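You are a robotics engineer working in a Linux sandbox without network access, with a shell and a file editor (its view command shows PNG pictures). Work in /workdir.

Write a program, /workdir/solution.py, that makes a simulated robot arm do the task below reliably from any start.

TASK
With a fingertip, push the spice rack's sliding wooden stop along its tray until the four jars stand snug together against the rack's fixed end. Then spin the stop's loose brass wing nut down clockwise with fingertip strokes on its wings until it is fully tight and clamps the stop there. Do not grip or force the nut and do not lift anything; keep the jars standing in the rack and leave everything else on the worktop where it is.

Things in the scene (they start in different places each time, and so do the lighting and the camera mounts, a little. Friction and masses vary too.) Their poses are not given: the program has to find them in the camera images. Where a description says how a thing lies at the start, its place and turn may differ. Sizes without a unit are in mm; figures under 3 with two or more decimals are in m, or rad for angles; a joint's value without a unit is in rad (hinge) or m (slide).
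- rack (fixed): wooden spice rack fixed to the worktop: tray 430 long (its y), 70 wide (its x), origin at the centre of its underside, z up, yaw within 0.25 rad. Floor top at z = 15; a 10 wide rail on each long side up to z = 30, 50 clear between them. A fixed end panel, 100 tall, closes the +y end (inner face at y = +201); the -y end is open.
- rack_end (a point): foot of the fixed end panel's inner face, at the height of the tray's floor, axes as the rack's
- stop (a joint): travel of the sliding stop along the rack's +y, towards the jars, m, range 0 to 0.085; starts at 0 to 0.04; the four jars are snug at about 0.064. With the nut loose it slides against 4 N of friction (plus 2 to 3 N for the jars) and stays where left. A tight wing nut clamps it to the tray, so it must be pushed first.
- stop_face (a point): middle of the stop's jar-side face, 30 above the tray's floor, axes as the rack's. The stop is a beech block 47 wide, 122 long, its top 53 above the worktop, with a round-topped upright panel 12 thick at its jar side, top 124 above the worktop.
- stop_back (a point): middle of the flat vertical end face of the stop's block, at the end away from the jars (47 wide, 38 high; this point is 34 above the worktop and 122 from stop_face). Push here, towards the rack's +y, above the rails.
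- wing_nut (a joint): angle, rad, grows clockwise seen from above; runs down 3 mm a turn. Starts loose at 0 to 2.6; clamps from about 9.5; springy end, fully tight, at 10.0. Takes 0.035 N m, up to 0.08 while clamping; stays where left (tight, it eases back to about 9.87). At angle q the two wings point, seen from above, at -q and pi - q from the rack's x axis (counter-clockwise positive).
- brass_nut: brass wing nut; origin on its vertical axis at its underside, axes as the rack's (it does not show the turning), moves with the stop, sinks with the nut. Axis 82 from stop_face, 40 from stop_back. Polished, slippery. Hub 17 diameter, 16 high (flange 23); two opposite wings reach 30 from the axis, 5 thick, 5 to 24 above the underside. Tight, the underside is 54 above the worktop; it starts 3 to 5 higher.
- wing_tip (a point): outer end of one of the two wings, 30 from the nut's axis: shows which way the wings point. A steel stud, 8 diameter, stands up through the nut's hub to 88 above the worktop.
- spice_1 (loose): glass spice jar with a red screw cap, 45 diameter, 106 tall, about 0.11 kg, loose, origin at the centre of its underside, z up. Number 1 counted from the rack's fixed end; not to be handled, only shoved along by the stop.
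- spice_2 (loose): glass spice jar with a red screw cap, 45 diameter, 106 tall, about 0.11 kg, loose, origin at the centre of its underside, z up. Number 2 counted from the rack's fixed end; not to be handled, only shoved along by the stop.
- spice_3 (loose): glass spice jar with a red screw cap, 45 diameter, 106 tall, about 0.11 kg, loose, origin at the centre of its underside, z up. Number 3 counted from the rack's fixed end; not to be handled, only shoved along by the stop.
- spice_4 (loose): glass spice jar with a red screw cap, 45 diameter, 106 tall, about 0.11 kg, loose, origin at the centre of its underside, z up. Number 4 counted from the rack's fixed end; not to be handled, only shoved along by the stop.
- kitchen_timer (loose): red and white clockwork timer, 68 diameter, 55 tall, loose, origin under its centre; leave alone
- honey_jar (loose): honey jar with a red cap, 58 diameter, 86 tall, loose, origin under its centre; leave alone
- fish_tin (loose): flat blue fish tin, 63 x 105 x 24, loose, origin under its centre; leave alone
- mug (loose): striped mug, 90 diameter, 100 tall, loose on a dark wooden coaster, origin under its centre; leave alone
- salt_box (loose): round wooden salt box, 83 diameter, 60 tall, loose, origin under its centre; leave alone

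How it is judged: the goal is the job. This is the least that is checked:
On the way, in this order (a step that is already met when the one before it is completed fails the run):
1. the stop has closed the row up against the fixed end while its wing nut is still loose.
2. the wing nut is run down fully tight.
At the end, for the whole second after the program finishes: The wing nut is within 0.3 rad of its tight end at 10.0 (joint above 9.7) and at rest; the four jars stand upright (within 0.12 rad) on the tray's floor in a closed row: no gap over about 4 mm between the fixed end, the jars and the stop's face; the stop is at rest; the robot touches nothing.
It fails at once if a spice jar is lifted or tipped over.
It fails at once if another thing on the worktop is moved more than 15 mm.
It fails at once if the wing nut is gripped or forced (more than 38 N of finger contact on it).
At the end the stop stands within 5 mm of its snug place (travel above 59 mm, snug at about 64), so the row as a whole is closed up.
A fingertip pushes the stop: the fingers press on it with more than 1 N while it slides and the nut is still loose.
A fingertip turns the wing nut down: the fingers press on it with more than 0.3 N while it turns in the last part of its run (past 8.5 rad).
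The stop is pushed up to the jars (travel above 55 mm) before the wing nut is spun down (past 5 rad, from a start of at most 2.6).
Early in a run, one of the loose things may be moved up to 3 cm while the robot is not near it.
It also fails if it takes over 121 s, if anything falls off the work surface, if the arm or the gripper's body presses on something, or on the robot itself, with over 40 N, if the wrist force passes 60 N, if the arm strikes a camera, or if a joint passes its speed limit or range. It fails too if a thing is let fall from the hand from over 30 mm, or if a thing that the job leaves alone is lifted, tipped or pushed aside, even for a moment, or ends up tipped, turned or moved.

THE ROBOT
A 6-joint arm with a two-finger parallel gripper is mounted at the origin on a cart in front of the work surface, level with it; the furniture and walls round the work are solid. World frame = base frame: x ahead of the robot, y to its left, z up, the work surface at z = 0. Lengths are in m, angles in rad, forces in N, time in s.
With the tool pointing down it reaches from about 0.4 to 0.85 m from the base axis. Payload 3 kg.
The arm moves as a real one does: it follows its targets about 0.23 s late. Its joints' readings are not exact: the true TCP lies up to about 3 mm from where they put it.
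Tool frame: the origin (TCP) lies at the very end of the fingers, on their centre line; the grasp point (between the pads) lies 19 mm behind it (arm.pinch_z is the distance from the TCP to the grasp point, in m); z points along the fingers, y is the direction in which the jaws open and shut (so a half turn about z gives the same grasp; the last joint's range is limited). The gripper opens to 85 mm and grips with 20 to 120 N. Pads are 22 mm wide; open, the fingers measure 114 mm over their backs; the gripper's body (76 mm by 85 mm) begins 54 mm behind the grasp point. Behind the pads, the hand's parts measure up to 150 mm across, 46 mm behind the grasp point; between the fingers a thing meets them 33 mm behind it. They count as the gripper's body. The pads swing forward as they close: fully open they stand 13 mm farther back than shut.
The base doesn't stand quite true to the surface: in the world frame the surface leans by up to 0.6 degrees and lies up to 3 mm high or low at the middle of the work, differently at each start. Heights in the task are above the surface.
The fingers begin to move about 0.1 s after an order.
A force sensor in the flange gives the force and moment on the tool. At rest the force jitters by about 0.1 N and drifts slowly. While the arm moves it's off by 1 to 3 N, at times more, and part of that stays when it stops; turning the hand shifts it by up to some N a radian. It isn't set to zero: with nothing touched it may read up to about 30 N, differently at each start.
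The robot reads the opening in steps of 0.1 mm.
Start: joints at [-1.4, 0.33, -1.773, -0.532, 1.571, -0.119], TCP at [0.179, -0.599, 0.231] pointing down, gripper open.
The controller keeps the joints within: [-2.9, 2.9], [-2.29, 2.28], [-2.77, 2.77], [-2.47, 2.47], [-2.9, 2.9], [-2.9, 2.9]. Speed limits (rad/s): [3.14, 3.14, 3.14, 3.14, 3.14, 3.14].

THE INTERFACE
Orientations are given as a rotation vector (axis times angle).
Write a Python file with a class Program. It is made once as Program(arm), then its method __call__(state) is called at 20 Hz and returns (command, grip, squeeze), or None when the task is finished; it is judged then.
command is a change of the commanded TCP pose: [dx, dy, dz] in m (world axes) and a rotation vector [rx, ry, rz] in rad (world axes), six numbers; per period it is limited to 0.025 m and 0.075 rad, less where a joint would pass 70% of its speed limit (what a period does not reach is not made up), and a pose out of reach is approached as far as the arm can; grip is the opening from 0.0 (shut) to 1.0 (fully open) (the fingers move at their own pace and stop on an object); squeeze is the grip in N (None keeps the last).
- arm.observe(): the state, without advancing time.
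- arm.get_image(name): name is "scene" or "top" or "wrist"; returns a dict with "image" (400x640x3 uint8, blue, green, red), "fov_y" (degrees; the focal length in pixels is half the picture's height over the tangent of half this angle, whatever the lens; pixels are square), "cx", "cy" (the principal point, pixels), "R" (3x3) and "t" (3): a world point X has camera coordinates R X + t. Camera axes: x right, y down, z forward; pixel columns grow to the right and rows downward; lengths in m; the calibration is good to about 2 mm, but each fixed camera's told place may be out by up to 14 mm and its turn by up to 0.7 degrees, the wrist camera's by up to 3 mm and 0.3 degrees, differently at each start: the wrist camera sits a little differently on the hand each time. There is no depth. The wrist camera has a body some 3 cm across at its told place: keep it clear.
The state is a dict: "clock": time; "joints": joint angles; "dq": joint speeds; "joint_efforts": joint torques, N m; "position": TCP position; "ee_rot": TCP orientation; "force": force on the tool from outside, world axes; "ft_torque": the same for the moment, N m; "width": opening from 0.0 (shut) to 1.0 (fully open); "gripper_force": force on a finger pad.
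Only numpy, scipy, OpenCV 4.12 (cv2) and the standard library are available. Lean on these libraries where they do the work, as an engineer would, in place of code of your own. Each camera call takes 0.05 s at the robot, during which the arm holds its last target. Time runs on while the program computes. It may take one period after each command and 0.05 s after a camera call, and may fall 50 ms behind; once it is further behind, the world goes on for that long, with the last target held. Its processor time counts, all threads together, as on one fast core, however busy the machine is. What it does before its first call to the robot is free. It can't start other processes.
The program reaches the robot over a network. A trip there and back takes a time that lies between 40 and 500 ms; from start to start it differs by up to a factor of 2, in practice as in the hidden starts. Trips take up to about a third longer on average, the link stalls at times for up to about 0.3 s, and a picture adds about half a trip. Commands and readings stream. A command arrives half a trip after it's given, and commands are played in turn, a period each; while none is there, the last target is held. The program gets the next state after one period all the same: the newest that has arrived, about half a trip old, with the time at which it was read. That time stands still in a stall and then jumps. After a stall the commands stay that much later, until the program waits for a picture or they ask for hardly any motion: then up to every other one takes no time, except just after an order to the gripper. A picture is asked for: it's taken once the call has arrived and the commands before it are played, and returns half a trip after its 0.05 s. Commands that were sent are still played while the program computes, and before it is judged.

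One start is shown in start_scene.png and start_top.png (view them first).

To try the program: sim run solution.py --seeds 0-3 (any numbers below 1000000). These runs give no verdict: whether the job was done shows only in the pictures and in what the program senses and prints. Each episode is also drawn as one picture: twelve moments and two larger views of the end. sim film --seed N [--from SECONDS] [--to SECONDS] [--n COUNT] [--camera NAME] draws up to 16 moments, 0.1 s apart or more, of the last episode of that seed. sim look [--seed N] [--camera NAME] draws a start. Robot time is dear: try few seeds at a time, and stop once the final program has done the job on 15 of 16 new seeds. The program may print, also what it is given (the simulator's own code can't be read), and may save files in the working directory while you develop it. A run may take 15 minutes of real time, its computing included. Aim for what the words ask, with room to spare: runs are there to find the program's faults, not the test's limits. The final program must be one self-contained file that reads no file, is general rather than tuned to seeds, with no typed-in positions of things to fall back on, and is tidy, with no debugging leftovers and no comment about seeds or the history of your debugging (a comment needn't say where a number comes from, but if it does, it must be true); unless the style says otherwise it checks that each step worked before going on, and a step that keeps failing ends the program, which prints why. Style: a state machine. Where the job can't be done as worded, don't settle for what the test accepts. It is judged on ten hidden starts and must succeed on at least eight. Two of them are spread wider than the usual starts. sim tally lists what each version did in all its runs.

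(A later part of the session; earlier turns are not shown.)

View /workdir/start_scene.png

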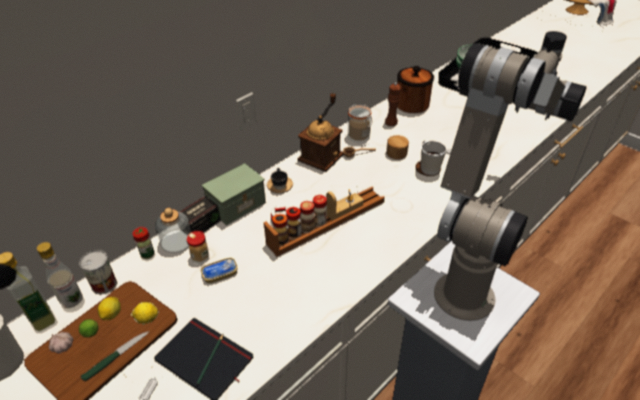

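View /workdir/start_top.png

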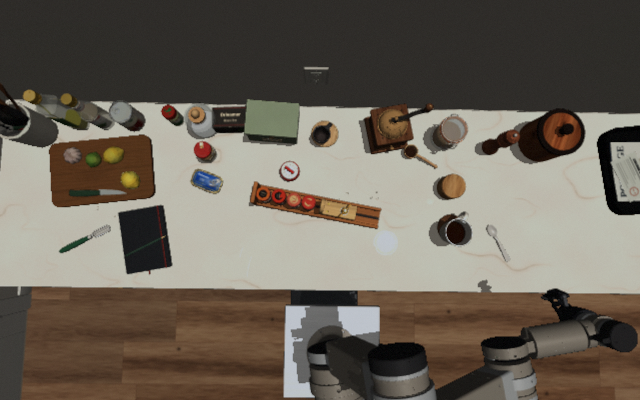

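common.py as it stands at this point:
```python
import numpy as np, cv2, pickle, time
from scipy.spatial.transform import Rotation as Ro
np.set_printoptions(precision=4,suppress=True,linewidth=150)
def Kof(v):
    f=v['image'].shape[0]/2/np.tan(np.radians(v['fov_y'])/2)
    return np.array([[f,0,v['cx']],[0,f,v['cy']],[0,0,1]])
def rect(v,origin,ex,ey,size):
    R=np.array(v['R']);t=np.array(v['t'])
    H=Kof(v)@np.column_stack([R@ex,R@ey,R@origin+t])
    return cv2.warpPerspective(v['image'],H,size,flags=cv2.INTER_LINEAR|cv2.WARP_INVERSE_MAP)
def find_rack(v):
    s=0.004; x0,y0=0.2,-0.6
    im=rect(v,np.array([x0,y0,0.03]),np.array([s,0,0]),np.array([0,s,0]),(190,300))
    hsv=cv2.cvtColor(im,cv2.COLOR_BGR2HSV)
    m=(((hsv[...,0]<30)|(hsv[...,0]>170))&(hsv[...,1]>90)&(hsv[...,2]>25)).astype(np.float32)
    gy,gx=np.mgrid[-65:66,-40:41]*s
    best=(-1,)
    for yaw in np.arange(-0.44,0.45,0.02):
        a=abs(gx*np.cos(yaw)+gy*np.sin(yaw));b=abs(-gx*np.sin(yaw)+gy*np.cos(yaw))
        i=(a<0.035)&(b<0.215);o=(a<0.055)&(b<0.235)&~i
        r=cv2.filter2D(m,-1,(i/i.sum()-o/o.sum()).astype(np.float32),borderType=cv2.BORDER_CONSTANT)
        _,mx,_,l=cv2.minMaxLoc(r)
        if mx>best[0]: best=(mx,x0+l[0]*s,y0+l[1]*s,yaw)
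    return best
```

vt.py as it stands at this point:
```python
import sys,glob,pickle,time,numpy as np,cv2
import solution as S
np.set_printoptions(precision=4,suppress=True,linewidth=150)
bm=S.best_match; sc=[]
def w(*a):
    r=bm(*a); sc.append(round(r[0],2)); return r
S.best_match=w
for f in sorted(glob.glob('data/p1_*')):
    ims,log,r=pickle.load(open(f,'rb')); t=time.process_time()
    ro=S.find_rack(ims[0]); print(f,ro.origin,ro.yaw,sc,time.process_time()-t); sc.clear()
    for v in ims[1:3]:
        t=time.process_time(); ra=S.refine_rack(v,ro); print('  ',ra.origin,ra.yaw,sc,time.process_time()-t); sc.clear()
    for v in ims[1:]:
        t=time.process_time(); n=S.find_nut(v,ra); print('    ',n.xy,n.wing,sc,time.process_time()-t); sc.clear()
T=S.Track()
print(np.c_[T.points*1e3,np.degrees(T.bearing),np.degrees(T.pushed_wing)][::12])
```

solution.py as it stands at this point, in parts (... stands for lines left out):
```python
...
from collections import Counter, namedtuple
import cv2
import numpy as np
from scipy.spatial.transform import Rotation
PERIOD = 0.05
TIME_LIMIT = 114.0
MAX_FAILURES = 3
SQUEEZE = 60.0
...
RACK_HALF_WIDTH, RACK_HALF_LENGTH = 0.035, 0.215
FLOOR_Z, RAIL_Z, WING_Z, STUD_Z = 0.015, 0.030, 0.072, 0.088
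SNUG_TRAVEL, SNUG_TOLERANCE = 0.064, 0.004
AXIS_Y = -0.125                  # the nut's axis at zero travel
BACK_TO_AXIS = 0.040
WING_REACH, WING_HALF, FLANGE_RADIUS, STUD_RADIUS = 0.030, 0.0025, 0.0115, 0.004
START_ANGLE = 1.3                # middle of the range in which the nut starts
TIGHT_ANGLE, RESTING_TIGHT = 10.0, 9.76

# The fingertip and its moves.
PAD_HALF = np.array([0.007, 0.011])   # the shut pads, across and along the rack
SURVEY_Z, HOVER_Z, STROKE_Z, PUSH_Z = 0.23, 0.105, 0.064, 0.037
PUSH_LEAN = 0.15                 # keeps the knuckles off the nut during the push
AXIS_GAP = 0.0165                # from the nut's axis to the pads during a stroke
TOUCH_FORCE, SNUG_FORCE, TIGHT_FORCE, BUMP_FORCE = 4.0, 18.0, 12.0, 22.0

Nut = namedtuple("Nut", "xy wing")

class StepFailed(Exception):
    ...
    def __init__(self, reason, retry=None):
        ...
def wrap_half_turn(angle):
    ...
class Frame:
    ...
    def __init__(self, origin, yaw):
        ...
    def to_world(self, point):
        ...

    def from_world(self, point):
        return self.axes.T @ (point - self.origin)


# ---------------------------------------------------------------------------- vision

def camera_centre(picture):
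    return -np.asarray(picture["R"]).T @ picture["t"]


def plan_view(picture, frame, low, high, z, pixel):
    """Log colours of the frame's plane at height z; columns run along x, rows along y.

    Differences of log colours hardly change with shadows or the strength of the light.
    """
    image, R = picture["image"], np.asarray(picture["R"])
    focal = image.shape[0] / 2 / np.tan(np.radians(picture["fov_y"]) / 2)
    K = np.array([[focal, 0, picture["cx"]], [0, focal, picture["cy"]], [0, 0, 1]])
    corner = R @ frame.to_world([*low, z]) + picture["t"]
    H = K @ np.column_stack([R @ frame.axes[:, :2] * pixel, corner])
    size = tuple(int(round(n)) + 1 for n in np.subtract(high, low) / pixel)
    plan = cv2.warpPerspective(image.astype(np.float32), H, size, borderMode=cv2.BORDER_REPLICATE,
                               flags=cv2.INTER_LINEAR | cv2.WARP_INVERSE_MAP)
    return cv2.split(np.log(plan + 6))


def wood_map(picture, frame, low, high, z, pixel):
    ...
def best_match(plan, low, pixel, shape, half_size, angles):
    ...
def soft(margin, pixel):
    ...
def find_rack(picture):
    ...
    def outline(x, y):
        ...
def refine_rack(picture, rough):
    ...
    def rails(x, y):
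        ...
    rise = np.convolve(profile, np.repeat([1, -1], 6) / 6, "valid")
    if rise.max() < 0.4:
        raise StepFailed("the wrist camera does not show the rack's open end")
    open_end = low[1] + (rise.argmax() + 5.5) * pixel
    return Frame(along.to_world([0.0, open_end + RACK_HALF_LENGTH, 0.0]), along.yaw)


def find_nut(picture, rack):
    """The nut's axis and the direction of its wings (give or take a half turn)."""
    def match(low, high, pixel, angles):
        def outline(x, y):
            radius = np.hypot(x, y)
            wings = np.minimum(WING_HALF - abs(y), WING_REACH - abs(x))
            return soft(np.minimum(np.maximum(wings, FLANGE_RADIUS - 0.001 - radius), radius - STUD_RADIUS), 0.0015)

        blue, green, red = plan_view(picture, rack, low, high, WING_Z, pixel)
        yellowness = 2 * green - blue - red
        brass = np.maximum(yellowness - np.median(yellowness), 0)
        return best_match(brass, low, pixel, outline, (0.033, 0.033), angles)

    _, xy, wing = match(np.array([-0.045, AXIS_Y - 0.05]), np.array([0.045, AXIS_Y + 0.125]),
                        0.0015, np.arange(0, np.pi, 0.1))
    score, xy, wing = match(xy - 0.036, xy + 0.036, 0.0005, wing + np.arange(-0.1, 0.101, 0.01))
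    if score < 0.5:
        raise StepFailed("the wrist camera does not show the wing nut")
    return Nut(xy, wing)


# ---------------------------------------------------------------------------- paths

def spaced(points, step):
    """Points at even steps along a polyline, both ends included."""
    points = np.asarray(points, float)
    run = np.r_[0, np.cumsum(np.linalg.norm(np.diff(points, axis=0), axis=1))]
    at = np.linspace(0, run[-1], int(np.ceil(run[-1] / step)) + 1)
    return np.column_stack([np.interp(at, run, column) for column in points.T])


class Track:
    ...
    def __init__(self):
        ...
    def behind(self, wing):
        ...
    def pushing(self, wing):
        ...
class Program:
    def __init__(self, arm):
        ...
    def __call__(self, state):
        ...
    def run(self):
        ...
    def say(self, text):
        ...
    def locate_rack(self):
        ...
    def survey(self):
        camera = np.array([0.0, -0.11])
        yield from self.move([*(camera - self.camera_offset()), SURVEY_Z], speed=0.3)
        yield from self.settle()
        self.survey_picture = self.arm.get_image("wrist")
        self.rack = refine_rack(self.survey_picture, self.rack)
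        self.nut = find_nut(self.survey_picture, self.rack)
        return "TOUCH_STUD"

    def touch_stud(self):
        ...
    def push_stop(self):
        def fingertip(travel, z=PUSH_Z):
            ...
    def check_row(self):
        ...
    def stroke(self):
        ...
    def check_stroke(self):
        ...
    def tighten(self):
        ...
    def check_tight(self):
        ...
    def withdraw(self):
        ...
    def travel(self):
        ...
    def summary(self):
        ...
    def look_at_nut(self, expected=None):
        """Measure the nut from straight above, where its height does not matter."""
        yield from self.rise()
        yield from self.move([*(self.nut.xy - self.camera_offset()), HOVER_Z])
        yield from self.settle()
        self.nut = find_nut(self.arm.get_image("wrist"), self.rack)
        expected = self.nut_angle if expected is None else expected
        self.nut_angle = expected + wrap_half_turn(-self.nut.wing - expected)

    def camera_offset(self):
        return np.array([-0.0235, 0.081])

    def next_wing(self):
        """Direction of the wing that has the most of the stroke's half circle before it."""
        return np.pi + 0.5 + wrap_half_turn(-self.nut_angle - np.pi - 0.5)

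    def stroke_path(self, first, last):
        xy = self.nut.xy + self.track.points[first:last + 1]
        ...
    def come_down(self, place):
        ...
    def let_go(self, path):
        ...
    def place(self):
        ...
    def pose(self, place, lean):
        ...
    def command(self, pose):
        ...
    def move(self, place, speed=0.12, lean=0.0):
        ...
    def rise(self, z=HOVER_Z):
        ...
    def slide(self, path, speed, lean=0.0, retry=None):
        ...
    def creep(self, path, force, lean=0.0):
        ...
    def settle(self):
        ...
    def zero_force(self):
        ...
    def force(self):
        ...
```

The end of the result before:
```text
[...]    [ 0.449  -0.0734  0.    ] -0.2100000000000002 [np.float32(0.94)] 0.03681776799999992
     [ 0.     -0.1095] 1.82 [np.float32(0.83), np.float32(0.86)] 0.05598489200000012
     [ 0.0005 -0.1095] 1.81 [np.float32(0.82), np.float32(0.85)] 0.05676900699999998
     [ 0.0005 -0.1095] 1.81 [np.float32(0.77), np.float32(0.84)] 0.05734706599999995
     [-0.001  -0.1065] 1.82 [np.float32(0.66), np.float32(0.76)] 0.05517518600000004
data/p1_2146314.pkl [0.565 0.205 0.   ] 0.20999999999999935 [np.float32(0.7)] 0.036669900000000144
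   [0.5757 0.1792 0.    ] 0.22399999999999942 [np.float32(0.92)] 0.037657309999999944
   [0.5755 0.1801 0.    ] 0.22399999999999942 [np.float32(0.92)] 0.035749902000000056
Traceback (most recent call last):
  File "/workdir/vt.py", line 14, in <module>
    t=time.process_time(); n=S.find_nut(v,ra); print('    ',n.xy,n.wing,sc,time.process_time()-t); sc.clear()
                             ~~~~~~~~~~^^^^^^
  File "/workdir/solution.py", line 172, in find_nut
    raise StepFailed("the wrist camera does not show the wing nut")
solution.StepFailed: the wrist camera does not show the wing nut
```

```bash
cd /workdir; cat > an3.py <<'E'
import sys,glob,pickle,time,numpy as np,cv2
import solution as S
rows=[]
for f in sorted(glob.glob('data/p1_*')):
    ims,log,r=pickle.load(open(f,'rb'))
    ra=S.refine_rack(ims[1],S.find_rack(ims[0])); row=[]
    for v in ims[1:4]:
        b,g,r=S.plan_view(v,ra,np.array([-0.045,-0.175]),np.array([0.045,0.0]),0.072,0.0005)
        for y in (2*g-b-r,g-b-0.6*(r-g), g-b):
            y=y-np.median(y); row.append(np.clip(128+y*300,0,255).astype(np.uint8))
    rows.append(np.hstack(row))
cv2.imwrite('m.png',np.vstack(rows))
E
python3 an3.py
```

View /workdir/m.png

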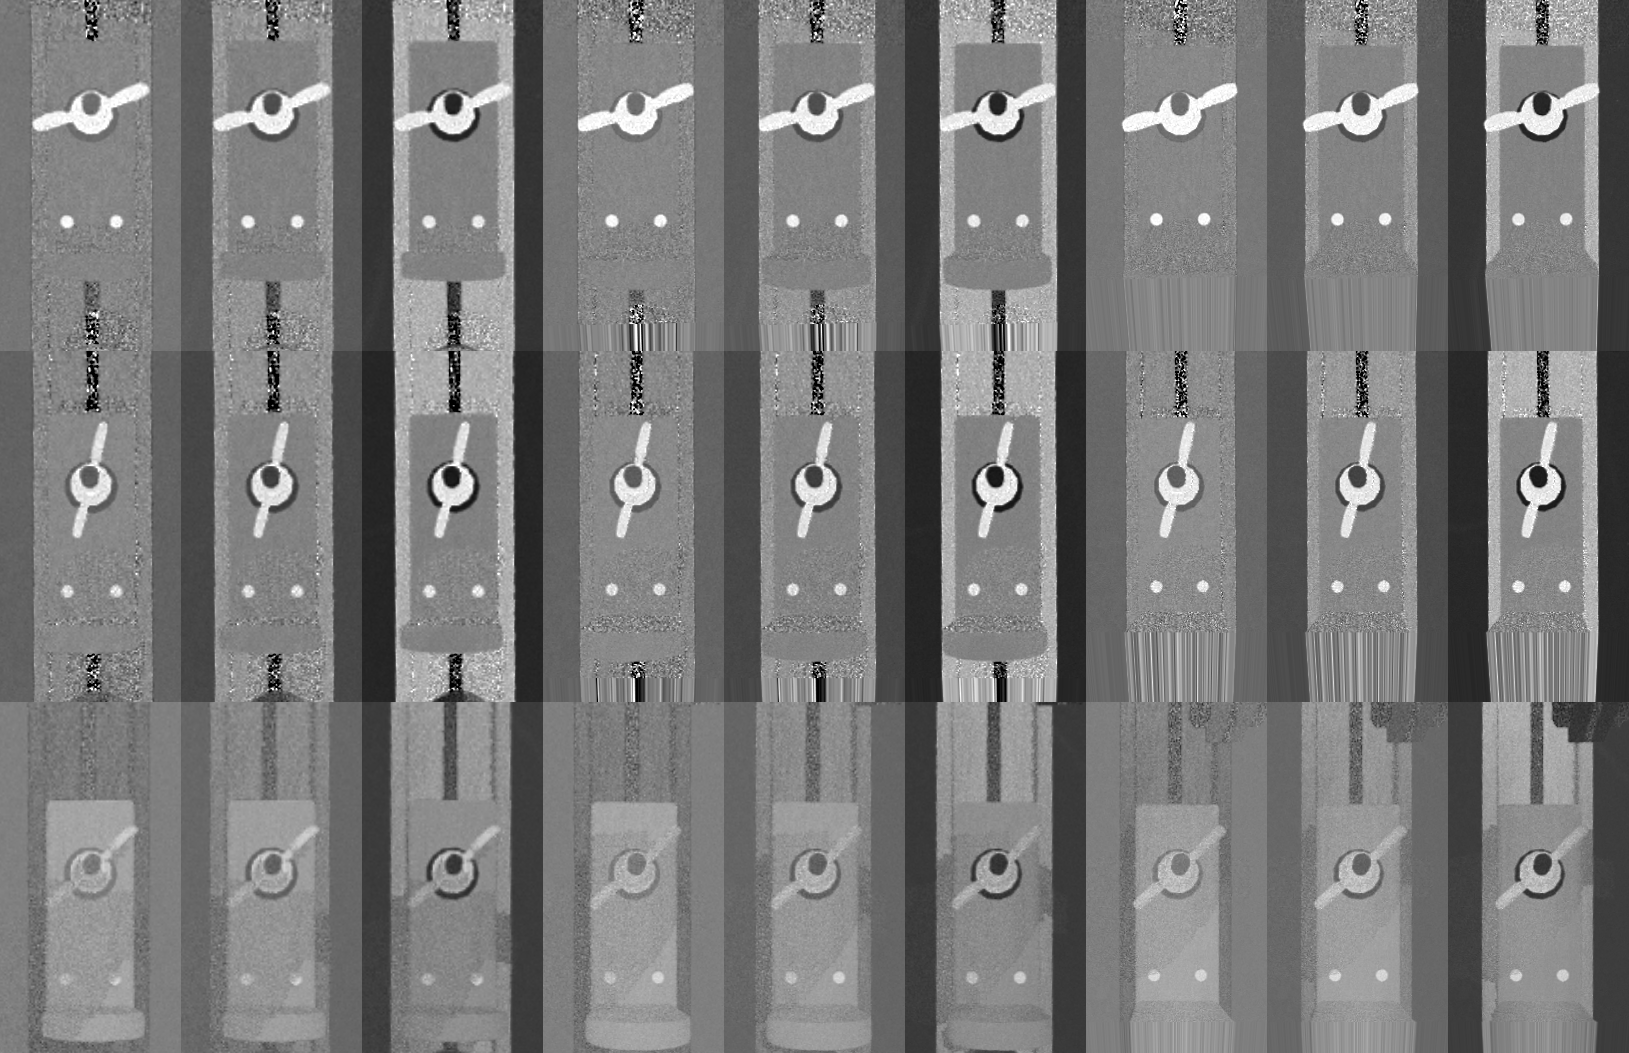

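```bash
cd /workdir; cat > an4.py <<'E'
import sys,glob,pickle,time,numpy as np,cv2
import solution as S
np.set_printoptions(precision=2,suppress=True,linewidth=150)
rows=[]
for f in sorted(glob.glob('data/p1_*')):
    ims,log,r=pickle.load(open(f,'rb'))
    ra=S.refine_rack(ims[1],S.find_rack(ims[0])); row=[]
    for v in ims[1:4]:
        b,g,r=[np.exp(c)-6 for c in S.plan_view(v,ra,np.array([-0.045,-0.175]),np.array([0.045,0.0]),0.072,0.0005)]
        b,g,r=[cv2.GaussianBlur(c,(0,0),1) for c in (b,g,r)]
        h=(g-b)/(np.maximum(r-b,0)+8)
        row.append(np.clip(128+(h-np.median(h))*500,0,255).astype(np.uint8))
        k=[np.percentile(cv2.blur(c,(5,5)),0.5) for c in (b,g,r)]; print(k)
        B,G,R=[np.log(np.maximum(c-0.9*min(k),0)+8) for c in (b,g,r)]
        for y in (2*G-B-R,G-B-0.6*(R-G)):
            y=y-np.median(y); row.append(np.clip(128+y*300,0,255).astype(np.uint8))
    rows.append(np.hstack(row))
    im=v['image']; print([im[a-3:a+3,c-3:c+3].mean((0,1)) for a,c in [(380,250),(380,400),(380,550),(330,380)]])
for nm,(a,c) in dict(slot=(240,326),brass=(126,303),beech=(110,330),beechlit=(35,335),tray=(235,310),wt=(200,220),wts=(60,220),stud=(152,331)).items(): print(nm,im[a-1:a+2,c-1:c+2].mean((0,1)))
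cv2.imwrite('m.png',np.vstack(rows))
E
python3 an4.py
```

View /workdir/m.png

```text
[np.float32(9.705906), np.float32(10.161207), np.float32(13.00604)]
[np.float32(8.193342), np.float32(10.129549), np.float32(11.145469)]
[np.float32(6.8318825), np.float32(8.458698), np.float32(11.502841)]
[array([19.81, 17.  , 15.53]), array([14.72, 12.5 , 10.94]), array([27.56, 23.67, 21.72]), array([15.11, 12.47, 12.28])]
[np.float32(6.993417), np.float32(7.8215895), np.float32(10.647256)]
[np.float32(6.529173), np.float32(7.9800377), np.float32(10.60652)]
[np.float32(7.520466), np.float32(8.653317), np.float32(12.025507)]
[array([20.81, 19.  , 18.39]), array([17.17, 14.64, 13.61]), array([23.75, 21.94, 20.47]), array([19.03, 17.5 , 16.75])]
[np.float32(41.18537), np.float32(48.140957), np.float32(57.33537)]
[np.float32(36.00865), np.float32(42.77357), np.float32(51.956043)]
[np.float32(30.724337), np.float32(34.800617), np.float32(40.901157)]
[array([22.  , 19.56, 18.72]), array([20.11, 18.53, 17.69]), array([26.83, 25.67, 26.42]), array([22.86, 21.39, 21.64])]
slot [31.44 37.67 48.  ]
brass [ 44.67  78.44 104.  ]
beech [ 64.78  95.22 119.56]
beechlit [106.11 151.67 185.44]
tray [ 58.11  90.78 137.67]
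wt [169.33 180.44 188.67]
wts [108.   116.44 123.11]
stud [83.   86.11 91.22]
```

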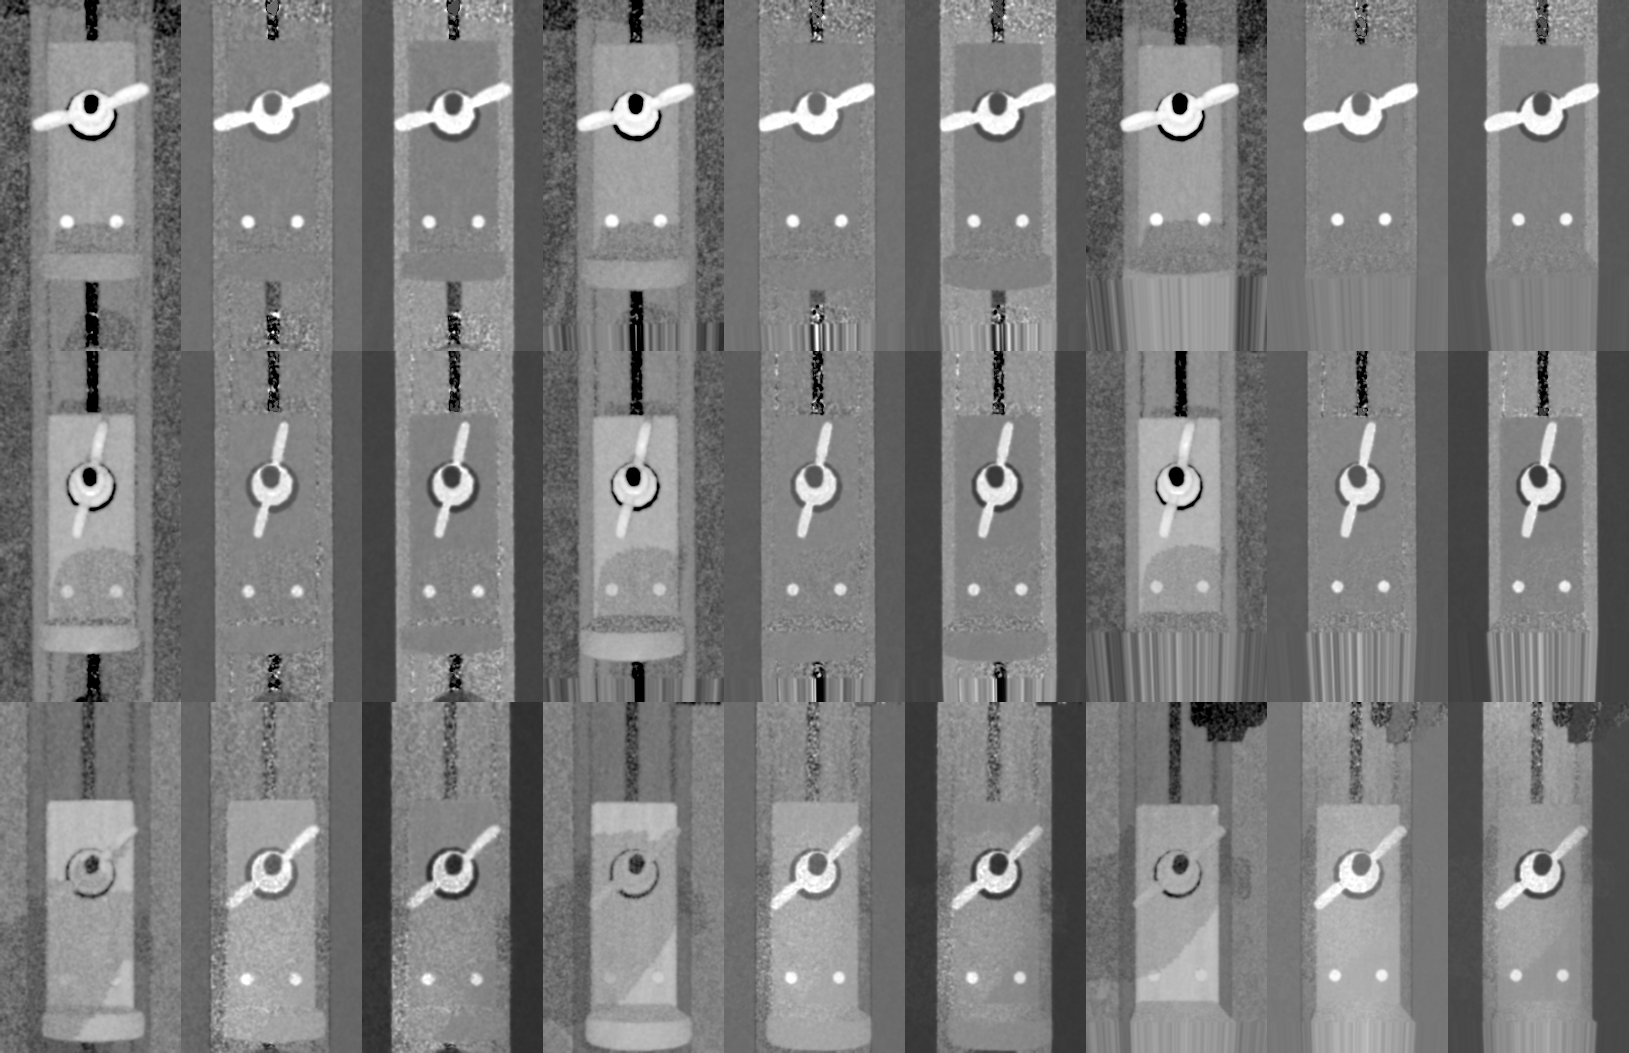

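```bash
cd /workdir; python3 - <<'E'
s=open('solution.py').read()
s=s.replace('''    return cv2.split(np.log(plan + 6))
''','''    glare = 0.9 * np.percentile(cv2.blur(plan, (3, 3)).min(axis=2), 0.5)
    return cv2.split(np.log(np.maximum(plan - glare, 0) + 8))
''')
s=s.replace('''    Differences of log colours hardly change with shadows or the strength of the light.
''','''    With the glare (the darkest level in view) taken off, differences of log colours
    hardly change with shadows or the strength of the light.
''')
old=s[s.index("def find_nut("):s.index("# ---------------------------------------------------------------------------- paths")]
new='''def find_nut(picture, rack):
    """The nut's axis and the direction of its wings (give or take a half turn)."""
    def detail(image, pixel):
        return cv2.GaussianBlur(image, (0, 0), 0.0007 / pixel) - cv2.GaussianBlur(image, (0, 0), 0.004 / pixel)

    def match(brass, low, pixel, angles):
        def outline(x, y):
            radius = np.hypot(x, y)
            wings = np.minimum(WING_HALF - abs(y), WING_REACH - abs(x))
            body = soft(np.maximum(wings, FLANGE_RADIUS - 0.001 - radius), pixel)
            return detail(body - 1.5 * soft(STUD_RADIUS - radius, pixel), pixel)

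        return best_match(detail(brass, pixel), low, pixel, outline, (0.033, 0.033), angles)

    pixel, low, high = 0.0005, np.array([-0.051, AXIS_Y - 0.051]), np.array([0.051, AXIS_Y + 0.126])
    blue, green, red = plan_view(picture, rack, low, high, WING_Z, pixel)
    brass = (green - blue) - 0.6 * (red - green)
    _, xy, wing = match(cv2.blur(brass, (3, 3))[::3, ::3], low, 3 * pixel, np.arange(0, np.pi, 0.1))
    first = np.maximum(np.round((xy - 0.036 - low) / pixel).astype(int), 0)
    patch = brass[first[1]:first[1] + 145, first[0]:first[0] + 145]
    score, xy, wing = match(patch, low + first * pixel, pixel, wing + np.arange(-0.1, 0.101, 0.01))
    if score < 0.3:
        raise StepFailed("the wrist camera does not show the wing nut")
    return Nut(xy, wing)


'''
s=s.replace(old,new)
s=s.replace('''    def camera_offset(self):
        return np.array([-0.0235, 0.081])

''','').replace("self.camera_offset()","CAMERA_OFFSET")
s=s.replace('''SURVEY_Z, HOVER_Z''','''CAMERA_OFFSET = np.array([-0.0235, 0.081])   # from the fingertip to below the wrist camera
SURVEY_Z, HOVER_Z''',1)
s=s.replace('''def camera_centre(picture):
    return -np.asarray(picture["R"]).T @ picture["t"]


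''','')
open('solution.py','w').write(s)
E
sed -i 's/round(r\[0\],2)/round(float(r[0]),2)/' vt.py; python3 vt.py
```

```text
data/p1_2146305.pkl [0.495 0.07  0.   ] -0.2400000000000002 [0.73] 0.0720486039999999
   [0.4874 0.0641 0.    ] -0.24000000000000016 [0.93] 0.04414001000000001
   [0.4884 0.0639 0.    ] -0.24000000000000016 [0.93] 0.044064384999999984
     [-0.0005 -0.1205] 2.8200000000000003 [0.63, 0.66] 0.07777423999999988
     [ 0.0005 -0.1205] 2.8200000000000003 [0.62, 0.63] 0.08157645699999994
     [ 0.001  -0.1205] 2.81 [0.59, 0.62] 0.07874544600000011
     [ 0.002  -0.1215] 2.77 [0.41, 0.43] 0.07875046499999994
data/p1_2146312.pkl [ 0.46  -0.065  0.   ] -0.21000000000000024 [0.76] 0.03949515400000014
   [ 0.4485 -0.0733  0.    ] -0.20300000000000018 [0.94] 0.0439002770000001
   [ 0.449  -0.0734  0.    ] -0.2100000000000002 [0.94] 0.0424645159999999
     [ 0.   -0.11] 1.82 [0.67, 0.68] 0.07667165099999984
     [ 0.0005 -0.11  ] 1.82 [0.65, 0.67] 0.08368921800000018
     [ 0.001  -0.1105] 1.81 [0.6, 0.66] 0.09797577499999988
     [-0.001 -0.107] 1.81 [0.47, 0.5] 0.07999374299999995
data/p1_2146314.pkl [0.565 0.205 0.   ] 0.20999999999999935 [0.7] 0.03587790699999993
   [0.5757 0.1792 0.    ] 0.22399999999999942 [0.94] 0.03866093199999998
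   [0.5755 0.1801 0.    ] 0.22399999999999942 [0.94] 0.037528929000000044
     [ 0.0005 -0.093 ] 2.41 [0.62, 0.65] 0.06832595699999988
     [ 0.001 -0.093] 2.41 [0.6, 0.63] 0.06701911699999963
     [ 0.0015 -0.093 ] 2.41 [0.64, 0.66] 0.06924675399999991
     [ 0.002 -0.094] 2.41 [0.46, 0.47] 0.06885364299999974
[[ 12.0988  26.6924 425.6168 393.6034]
 [ 17.3369  23.8581 413.9954 382.6381]
 [ 21.2304  19.3513 402.3489 371.8081]
 [ 23.2664  13.7544 390.5903 360.5065]
 [ 23.4955   7.7789 378.3186 340.3964]
 [ 23.4968   1.7902 364.3569 323.2227]
 [ 23.4982  -4.1985 349.8697 310.9491]
 [ 23.4995 -10.1872 336.5629 302.5678]
 [ 22.6932 -16.0911 324.6606 298.0924]
 [ 19.8633 -21.3314 312.959  291.502 ]
 [ 15.357  -25.2252 301.3329 281.8213]
 [  9.7619 -27.2658 289.6989 270.5215]
 [  3.7864 -27.4977 277.8403 250.4235]
 [ -2.2022 -27.498  265.4211 233.2434]
 [ -8.1899 -27.4559 253.3906 220.8815]
 [-13.9547 -25.9607 241.7406 209.953 ]
 [-18.8138 -22.5172 230.1201 198.9705]
 [-22.1327 -17.5721 218.4475 188.1848]
 [-23.4808 -11.7711 206.6249 173.9633]
 [-23.4985  -5.7827 193.8251 154.1445]
 [-23.4976   0.206  179.4977 138.6125]
 [-23.4967   6.1947 165.2306 127.7909]
 [-23.4556  12.1823 152.5537 120.3234]
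 [-21.9651  17.9484 140.7466 116.4677]
 [-18.522   22.8079 129.0795 108.6581]
 [-13.5795  26.1309 117.4597  98.2   ]
 [ -7.7786  27.4796 105.8051  83.9891]
 [ -1.7902  27.4973  93.7251  64.1655]
 [  4.1984  27.4943  81.3179  48.6225]
 [ 10.1673  27.192   69.4988  37.2441]]
```

```bash
cd /workdir; cat solution.py devtail.py > dev.py; sim run dev.py --seeds 1
```

```text
seed 1: ran (47.5 s)
  peaks (forces smoothed over 0.04 s; joint_speed as a share of its limit): {'wrist_N': 1.3, 'joint_speed': 0.21}
  printed:
      18.1 s  TOUCH_STUD failed: the fingertip did not meet the stud
      30.8 s  TOUCH_STUD failed: the fingertip did not meet the stud
      43.5 s  TOUCH_STUD failed: the fingertip did not meet the stud
      43.5 s  giving up: TOUCH_STUD failed 3 times
    data/r_921506292.pkl
seed 1 drawn, picture: /workdir/pics/film_5_1.png
1 run
```

```bash
cd /workdir; cat > lg.py <<'E'
import sys,pickle,numpy as np,cv2,glob
import solution as S
np.set_printoptions(precision=1,suppress=True,linewidth=170,floatmode='fixed')
f=sys.argv[1] if sys.argv[1]!='last' else sorted(glob.glob('data/r_*'))[-1]
d=pickle.load(open(f,'rb')); fr=S.Frame(*d['rack']); t0,t1,k=map(float,sys.argv[2:5])
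print(d['rack'],d['nut'])
o=np.r_[d['nut'][0],0]
for n,st,tg,fz in d['log'][::int(k)]:
    if t0<=st['clock']<=t1: print('%6.2f %-12s'%(st['clock'],n),(fr.from_world(tg[:3])-o)*1e3,(fr.from_world(st['position'])-o)*1e3,fr.axes.T@(st['force']-fz),'%.3f %.1f'%(st['width'],st['gripper_force']), '%.3f'%abs(st['dq']).max())
E
python3 lg.py last 0 20 4; sim film --seed 1 --from 12 --to 18 --n 4 --camera wrist
```

```text
(array([0.6, 0.2, 0.0]), np.float64(0.22399999999999942)) (array([ 0.0, -0.1]), np.float64(2.41))
  0.00 FIND_RACK    [-561.8 -577.7  230.7] [-561.8 -577.7  230.7] [-0.8 -7.8 -3.3] 1.000 0.0 0.003
  0.45 SURVEY       [-557.6 -574.0  230.7] [-561.8 -577.7  230.7] [-0.8 -7.6 -3.0] 0.633 0.0 0.001
  0.62 SURVEY       [-544.9 -562.9  230.7] [-561.8 -577.7  230.7] [-0.5 -7.6 -3.5] 0.315 0.0 0.003
  0.83 SURVEY       [-524.2 -544.7  230.7] [-561.8 -577.7  231.0] [-0.5 -7.8 -3.3] 0.001 0.0 0.053
  1.00 SURVEY       [-496.2 -520.0  230.6] [-558.0 -573.2  231.0] [-1.3 -8.1 -2.6] 0.000 0.0 0.169
  1.26 SURVEY       [-461.5 -489.6  230.6] [-538.7 -557.5  231.3] [-0.3 -7.2 -3.5] 0.000 0.0 0.340
  1.47 SURVEY       [-421.3 -454.2  230.6] [-514.7 -536.8  231.3] [ 0.6 -7.2 -4.0] 0.000 0.0 0.469
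  1.67 SURVEY       [-376.7 -415.1  230.5] [-484.5 -510.6  231.4] [-0.5 -6.1 -3.8] 0.000 0.0 0.566
  1.85 SURVEY       [-329.1 -373.2  230.4] [-451.2 -481.8  231.4] [ 1.3 -6.1 -1.5] 0.000 0.0 0.622
  2.02 SURVEY       [-279.9 -329.9  230.4] [-415.3 -450.7  231.4] [ 1.3 -6.0 -3.5] 0.000 0.0 0.657
  2.26 SURVEY       [-230.4 -286.5  230.3] [-362.7 -404.9  231.4] [ 2.6 -4.2 -3.6] 0.000 0.0 0.664
  2.47 SURVEY       [-182.3 -244.2  230.2] [-312.7 -361.3  231.3] [ 1.1 -4.6 -3.3] 0.000 0.0 0.657
  2.67 SURVEY       [-136.8 -204.2  230.2] [-263.8 -318.1  231.2] [ 1.1 -3.0 -2.0] 0.000 0.0 0.659
  2.80 SURVEY       [ -95.4 -167.8  230.1] [-233.0 -287.3  230.7] [ 0.3 -2.4 -2.7] 0.000 0.0 0.655
  3.07 SURVEY       [ -59.3 -136.1  230.1] [-170.2 -232.1  231.5] [-1.0 -1.4 -3.6] 0.000 0.0 0.627
  3.27 SURVEY       [ -29.5 -109.9  230.1] [-125.5 -194.3  233.1] [-1.3 -0.8 -3.6] 0.000 0.0 0.605
  3.47 SURVEY       [ -6.9 -90.0 230.0] [ -85.7 -159.5  233.6] [-1.2 -0.8 -3.4] 0.000 0.0 0.558
  3.67 SURVEY       [  7.8 -77.1 230.0] [ -51.8 -129.3  233.8] [-2.5 -0.5 -3.6] 0.000 0.0 0.492
  3.86 SURVEY       [ 14.2 -71.5 230.0] [ -25.4 -105.8  233.8] [-3.0 -0.8 -3.5] 0.000 0.0 0.399
  4.07 SURVEY       [ 14.4 -71.2 230.0] [ -4.3 -87.0 233.8] [-2.2  0.3 -3.2] 0.000 0.0 0.275
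  4.27 SURVEY       [ 14.4 -71.2 230.0] [  8.5 -76.3 232.0] [-3.0 -0.9 -3.1] 0.000 0.0 0.137
  4.45 SURVEY       [ 14.4 -71.2 230.0] [ 13.1 -72.5 231.0] [-3.7 -1.8 -3.5] 0.000 0.0 0.037
  4.67 SURVEY       [ 14.4 -71.2 230.0] [ 14.3 -71.7 230.7] [-3.8 -1.3 -3.3] 0.000 0.0 0.010
  5.27 TOUCH_STUD   [ 14.8 -71.7 223.8] [ 14.5 -71.5 230.6] [-3.6 -0.9 -2.8] 0.000 0.0 0.002
  5.47 TOUCH_STUD   [ 16.3 -73.6 198.8] [ 14.5 -71.5 230.6] [-3.7 -1.0 -2.9] 0.000 0.0 0.002
  5.67 TOUCH_STUD   [ 18.5 -76.2 162.8] [ 14.4 -71.4 228.1] [-3.8 -1.2 -3.1] 0.000 0.0 0.050
  5.85 TOUCH_STUD   [ 20.6 -78.8 128.5] [ 17.1 -72.3 218.5] [-3.6 -1.3 -2.8] 0.000 0.0 0.314
  6.07 TOUCH_STUD   [ 21.8 -80.3 107.8] [ 19.1 -72.9 187.9] [-2.6 -1.3 -2.1] 0.000 0.0 0.476
  6.28 TOUCH_STUD   [ 22.0 -80.5 105.0] [ 21.8 -73.8 152.0] [-3.3 -1.1 -3.2] 0.000 0.0 0.469
  6.48 TOUCH_STUD   [ 22.0 -80.5 105.0] [ 23.5 -74.3 123.1] [-2.5 -1.3 -3.8] 0.000 0.0 0.284
  6.67 TOUCH_STUD   [ 22.0 -80.5 105.0] [ 23.0 -77.6 109.8] [-3.5 -0.9 -3.1] 0.000 0.0 0.099
  6.86 TOUCH_STUD   [ 22.0 -80.5 105.0] [ 22.5 -79.8 106.6] [-2.4  0.0 -3.2] 0.000 0.0 0.021
  7.08 TOUCH_STUD   [ 21.7 -79.5 105.0] [ 22.2 -80.6 105.8] [-2.5 -1.0 -2.6] 0.000 0.0 0.005
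  7.67 TOUCH_STUD   [ 15.8 -57.7 105.0] [ 22.1 -80.8 105.6] [-3.1 -0.9 -2.8] 0.000 0.0 0.002
  7.86 TOUCH_STUD   [  6.2 -22.8 105.0] [ 21.9 -80.7 105.4] [-2.9 -1.2 -2.8] 0.000 0.0 0.022
  8.07 TOUCH_STUD   [  0.3  -1.0 105.0] [ 16.7 -72.8 100.9] [-3.0 -0.7 -3.3] 0.000 0.0 0.173
  8.28 TOUCH_STUD   [  0.0   0.0 100.5] [ 10.4 -41.1 103.6] [-3.5 -0.9 -2.5] 0.000 0.0 0.247
  8.48 TOUCH_STUD   [ 0.0  0.0 96.0] [  3.6 -12.6 105.0] [-2.5 -0.7 -3.3] 0.000 0.0 0.149
  8.69 TOUCH_STUD   [ 0.0  0.0 96.0] [  1.0  -2.3 104.5] [-3.5 -1.3 -3.6] 0.000 0.0 0.073
  8.87 TOUCH_STUD   [ 0.0  0.0 96.0] [  1.4  -0.9 103.4] [-3.8 -1.0 -2.5] 0.000 0.0 0.065
  9.09 TOUCH_STUD   [ 0.0  0.0 96.0] [ 0.5 -0.4 98.4] [-2.9 -1.5 -3.3] 0.000 0.0 0.023
  9.29 TOUCH_STUD   [ 0.0  0.0 96.0] [ 0.2 -0.3 97.1] [0.0 0.0 0.0] 0.000 0.0 0.003
  9.47 TOUCH_STUD   [ 0.0  0.0 95.6] [ 0.1 -0.3 96.7] [ 0.1 -0.9  0.1] 0.000 0.0 0.003
  9.69 TOUCH_STUD   [ 0.0  0.0 95.2] [ 0.1 -0.2 96.6] [ 0.4 -0.6  0.2] 0.000 0.0 0.002
  9.86 TOUCH_STUD   [ 0.0  0.0 94.8] [ 0.1 -0.2 96.4] [-0.2 -0.7  0.1] 0.000 0.0 0.005
 10.08 TOUCH_STUD   [ 0.0  0.0 94.4] [ 0.1 -0.2 96.0] [ 0.2 -1.0  0.2] 0.000 0.0 0.007
 10.28 TOUCH_STUD   [ 0.0  0.0 94.0] [ 0.1 -0.2 95.6] [ 0.3 -1.3 -0.2] 0.000 0.0 0.006
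 10.48 TOUCH_STUD   [ 0.0  0.0 93.6] [ 0.1 -0.2 95.2] [ 0.4 -0.9  0.5] 0.000 0.0 0.006
 10.64 TOUCH_STUD   [ 0.0  0.0 93.2] [ 0.1 -0.2 94.9] [ 0.4 -1.1 -0.0] 0.000 0.0 0.006
 10.87 TOUCH_STUD   [ 0.0  0.0 92.8] [ 0.1 -0.2 94.4] [ 0.6 -0.8 -0.1] 0.000 0.0 0.007
 11.08 TOUCH_STUD   [ 0.0  0.0 92.4] [ 0.1 -0.2 94.0] [ 0.6 -0.6  0.2] 0.000 0.0 0.004
 11.29 TOUCH_STUD   [ 0.0  0.0 92.0] [ 0.1 -0.2 93.5] [ 0.6 -1.5 -0.3] 0.000 0.0 0.009
 11.47 TOUCH_STUD   [ 0.0  0.0 91.6] [ 0.1 -0.2 93.2] [ 0.5 -1.6 -0.2] 0.000 0.0 0.006
 11.68 TOUCH_STUD   [ 0.0  0.0 91.2] [ 0.1 -0.2 92.8] [ 0.6 -1.6 -0.4] 0.000 0.0 0.006
 11.88 TOUCH_STUD   [ 0.0  0.0 90.8] [ 0.1 -0.2 92.4] [ 0.2 -1.4 -0.6] 0.000 0.0 0.007
 12.07 TOUCH_STUD   [ 0.0  0.0 90.4] [ 0.1 -0.2 92.0] [ 0.2 -2.1 -0.2] 0.000 0.0 0.005
 12.29 TOUCH_STUD   [ 0.0  0.0 90.0] [ 0.1 -0.2 91.6] [ 0.2 -1.3  0.3] 0.000 0.0 0.007
 12.48 TOUCH_STUD   [ 0.0  0.0 89.6] [ 0.1 -0.2 91.2] [-0.2 -1.2  0.5] 0.000 0.0 0.005
 12.69 TOUCH_STUD   [ 0.0  0.0 89.2] [ 0.1 -0.2 90.8] [-0.2 -0.4  1.0] 0.000 0.0 0.005
 12.87 TOUCH_STUD   [ 0.0  0.0 88.8] [ 0.1 -0.2 90.4] [-0.2 -0.6  0.4] 0.000 0.0 0.007
 13.06 TOUCH_STUD   [ 0.0  0.0 88.4] [ 0.1 -0.2 90.1] [-0.3 -1.0  0.4] 0.000 0.0 0.006
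 13.28 TOUCH_STUD   [ 0.0  0.0 88.0] [ 0.1 -0.2 89.6] [ 0.2 -0.6  0.5] 0.000 0.0 0.009
 13.49 TOUCH_STUD   [ 0.0  0.0 87.6] [ 0.1 -0.2 89.2] [ 0.2 -0.6  0.6] 0.000 0.0 0.006
 13.69 TOUCH_STUD   [ 0.0  0.0 87.2] [ 0.1 -0.2 88.8] [ 0.4 -0.6  0.2] 0.000 0.0 0.008
 13.85 TOUCH_STUD   [ 0.0  0.0 86.8] [ 0.1 -0.2 88.5] [ 0.4 -0.3 -0.4] 0.000 0.0 0.005
 14.07 TOUCH_STUD   [ 0.0  0.0 86.4] [ 0.1 -0.2 88.0] [ 0.3 -0.1 -0.1] 0.000 0.0 0.006
 14.28 TOUCH_STUD   [ 0.0  0.0 86.0] [ 0.1 -0.2 87.6] [ 0.1 -0.2 -0.1] 0.000 0.0 0.006
 14.47 TOUCH_STUD   [ 0.0  0.0 85.6] [ 0.1 -0.2 87.2] [-0.3 -0.3 -0.6] 0.000 0.0 0.006
 14.66 TOUCH_STUD   [ 0.0  0.0 85.2] [ 0.1 -0.2 86.9] [-0.1 -0.2 -0.5] 0.000 0.0 0.006
 14.86 TOUCH_STUD   [ 0.0  0.0 84.8] [ 0.1 -0.2 86.4] [ 0.2 -0.4 -0.3] 0.000 0.0 0.007
 15.07 TOUCH_STUD   [ 0.0  0.0 84.4] [ 0.1 -0.2 86.0] [ 0.1 -0.5 -0.2] 0.000 0.0 0.007
 15.29 TOUCH_STUD   [ 0.0  0.0 84.0] [ 0.1 -0.2 85.5] [-0.1 -0.8 -0.4] 0.000 0.0 0.006
 15.43 TOUCH_STUD   [ 0.0  0.0 83.6] [ 0.1 -0.2 85.3] [ 0.1 -1.1 -0.2] 0.000 0.0 0.007
 15.69 TOUCH_STUD   [ 0.0  0.0 83.2] [ 0.1 -0.2 84.8] [-0.0 -1.1 -0.6] 0.000 0.0 0.006
 15.88 TOUCH_STUD   [ 0.0  0.0 82.8] [ 0.1 -0.2 84.4] [-0.7 -0.7 -0.5] 0.000 0.0 0.007
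 16.06 TOUCH_STUD   [ 0.0  0.0 82.4] [ 0.1 -0.2 84.1] [-0.9 -1.1 -0.5] 0.000 0.0 0.005
 16.27 TOUCH_STUD   [ 0.0  0.0 82.0] [ 0.1 -0.2 83.6] [-1.0 -0.6 -0.1] 0.000 0.0 0.007
 16.49 TOUCH_STUD   [ 0.0  0.0 81.6] [ 0.1 -0.2 83.2] [-0.8 -0.8  0.1] 0.000 0.0 0.006
 16.68 TOUCH_STUD   [ 0.0  0.0 81.2] [ 0.1 -0.2 82.8] [-0.7 -0.8  0.3] 0.000 0.0 0.005
 16.82 TOUCH_STUD   [ 0.0  0.0 80.8] [ 0.1 -0.2 82.5] [-1.0 -1.0  0.0] 0.000 0.0 0.007
 17.09 TOUCH_STUD   [ 0.0  0.0 80.4] [ 0.1 -0.2 82.0] [-0.7 -1.0 -0.0] 0.000 0.0 0.005
 17.27 TOUCH_STUD   [ 0.0  0.0 80.0] [ 0.1 -0.2 81.6] [-0.6 -0.4  0.6] 0.000 0.0 0.008
 17.49 TOUCH_STUD   [ 0.0  0.0 79.6] [ 0.1 -0.2 81.2] [ 0.1 -0.8  0.1] 0.000 0.0 0.006
 17.69 TOUCH_STUD   [ 0.0  0.0 79.2] [ 0.1 -0.2 80.8] [ 0.0 -0.3 -0.5] 0.000 0.0 0.005
 17.89 TOUCH_STUD   [ 0.0  0.0 85.5] [ 0.1 -0.2 80.4] [ 0.1 -0.1  0.3] 0.000 0.0 0.006
 18.09 TOUCH_STUD   [  0.0   0.0 105.0] [ 0.1 -0.2 80.0] [-0.1 -0.6  0.1] 0.000 0.0 0.006
 18.28 TOUCH_STUD   [  3.9 -13.4 105.0] [ 0.1 -0.2 79.9] [ 0.0 -0.9  0.6] 0.000 0.1 0.005
 18.48 TOUCH_STUD   [ 13.0 -44.7 105.0] [-2.9  0.4 91.1] [ 0.1 -0.6 -0.4] 0.000 0.0 0.223
 18.68 TOUCH_STUD   [ 21.3 -73.3 105.0] [  0.1  -0.4 101.6] [ 0.2 -0.2 -0.8] 0.000 0.0 0.098
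 18.88 TOUCH_STUD   [ 23.5 -81.0 105.0] [  8.1 -20.4 108.9] [-0.2 -0.5  0.5] 0.000 0.0 0.219
 19.07 TOUCH_STUD   [ 23.5 -81.0 105.0] [ 16.1 -51.5 107.7] [-0.2 -1.2 -0.8] 0.000 0.0 0.230
 19.28 TOUCH_STUD   [ 23.5 -81.0 105.0] [ 21.7 -74.3 106.2] [ 1.1 -1.1 -1.3] 0.000 0.0 0.102
 19.49 TOUCH_STUD   [ 23.5 -81.0 105.0] [ 23.3 -80.1 105.7] [-0.0 -1.2 -0.2] 0.000 0.0 0.018
 19.68 TOUCH_STUD   [ 23.2 -80.1 105.0] [ 23.5 -81.0 105.6] [-0.7 -0.5 -0.3] 0.000 0.0 0.005
picture: /workdir/pics/part_0_1.png
```

View /workdir/pics/part_0_1.png

View /workdir/pics/film_5_1.png

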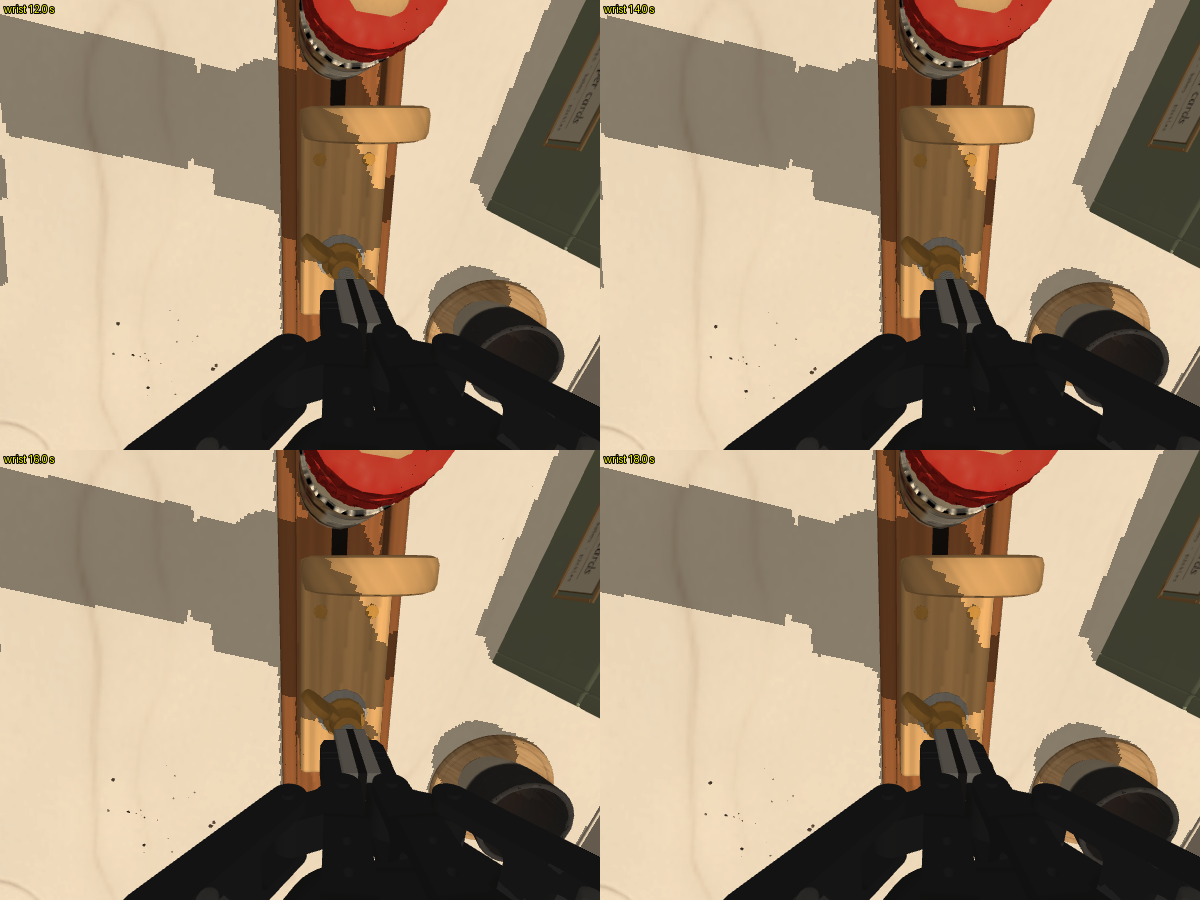

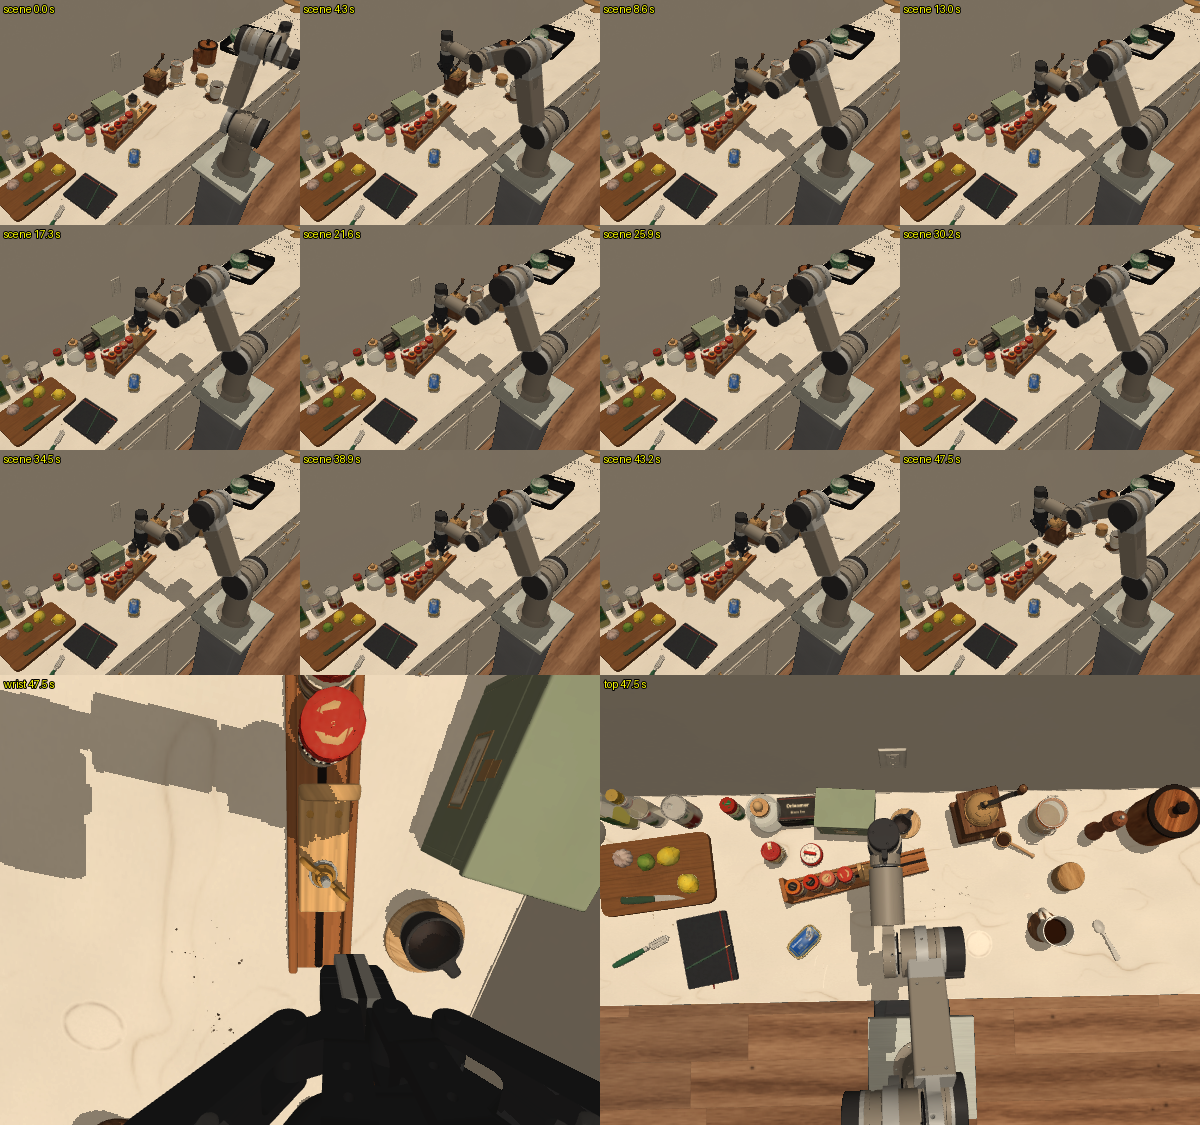

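```bash
cd /workdir; cat > an5.py <<'E'
import sys,glob,pickle,time,numpy as np,cv2
import solution as S
from common import Kof
np.set_printoptions(precision=2,suppress=True,linewidth=150)
def blob(v,ra,c,z,sign,r=0.007):
    c=np.array(c,float)
    for it in range(3):
        b,g,rr=S.plan_view(v,ra,c-0.03,c+0.03,z,0.00025)
        f=cv2.GaussianBlur(sign*((g-b)-0.6*(rr-g)),(0,0),2)
        y,x=np.mgrid[-120:121,-120:121]*0.00025; m=np.hypot(x,y)<r
        th=(f[m].max()+np.percentile(f[m],15))/2; w=m&(f>th)
        c=c+[x[w].mean(),y[w].mean()]
    return ra.to_world([*c,z])
for f in sorted(glob.glob('data/p1_*')):
    ims,log,r=pickle.load(open(f,'rb'))
    ra=S.refine_rack(ims[1],S.find_rack(ims[0])); n=S.find_nut(ims[2],ra)
    for nm,c,z,sg,r in (('screwL',n.xy+[-0.013,0.056],0.053,1,0.007),('screwR',n.xy+[0.013,0.056],0.053,1,0.007),('stud',n.xy,0.084,-1,0.007)):
        A=[];B=[]
        for v in ims[1:]:
            p=blob(v,ra,c,z,sg,r);R=np.array(v['R']);C=-R.T@v['t'];d=(p-C)/np.linalg.norm(p-C);P=np.eye(3)-np.outer(d,d);A.append(P);B.append(P@C)
        X=np.linalg.lstsq(np.vstack(A),np.hstack(B),rcond=None); print(nm,(ra.from_world(X[0])-[*n.xy,0])*1e3,np.sqrt(X[1])*1e3)
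E
python3 an5.py
```

```text
screwL [-13.16  56.41  57.13] [1.05]
screwR [12.61 56.46 57.14] [1.03]
stud [ 0.01 -1.73 83.74] [1.92]
screwL [-13.08  55.06  50.57] [0.45]
screwR [12.82 54.97 50.25] [0.4]
stud [-0.61 -1.41 79.26] [1.06]
screwL [-13.22  55.57  52.74] [0.91]
screwR [12.44 55.56 53.5 ] [0.81]
stud [ 0.36 -1.05 80.63] [1.2]
```

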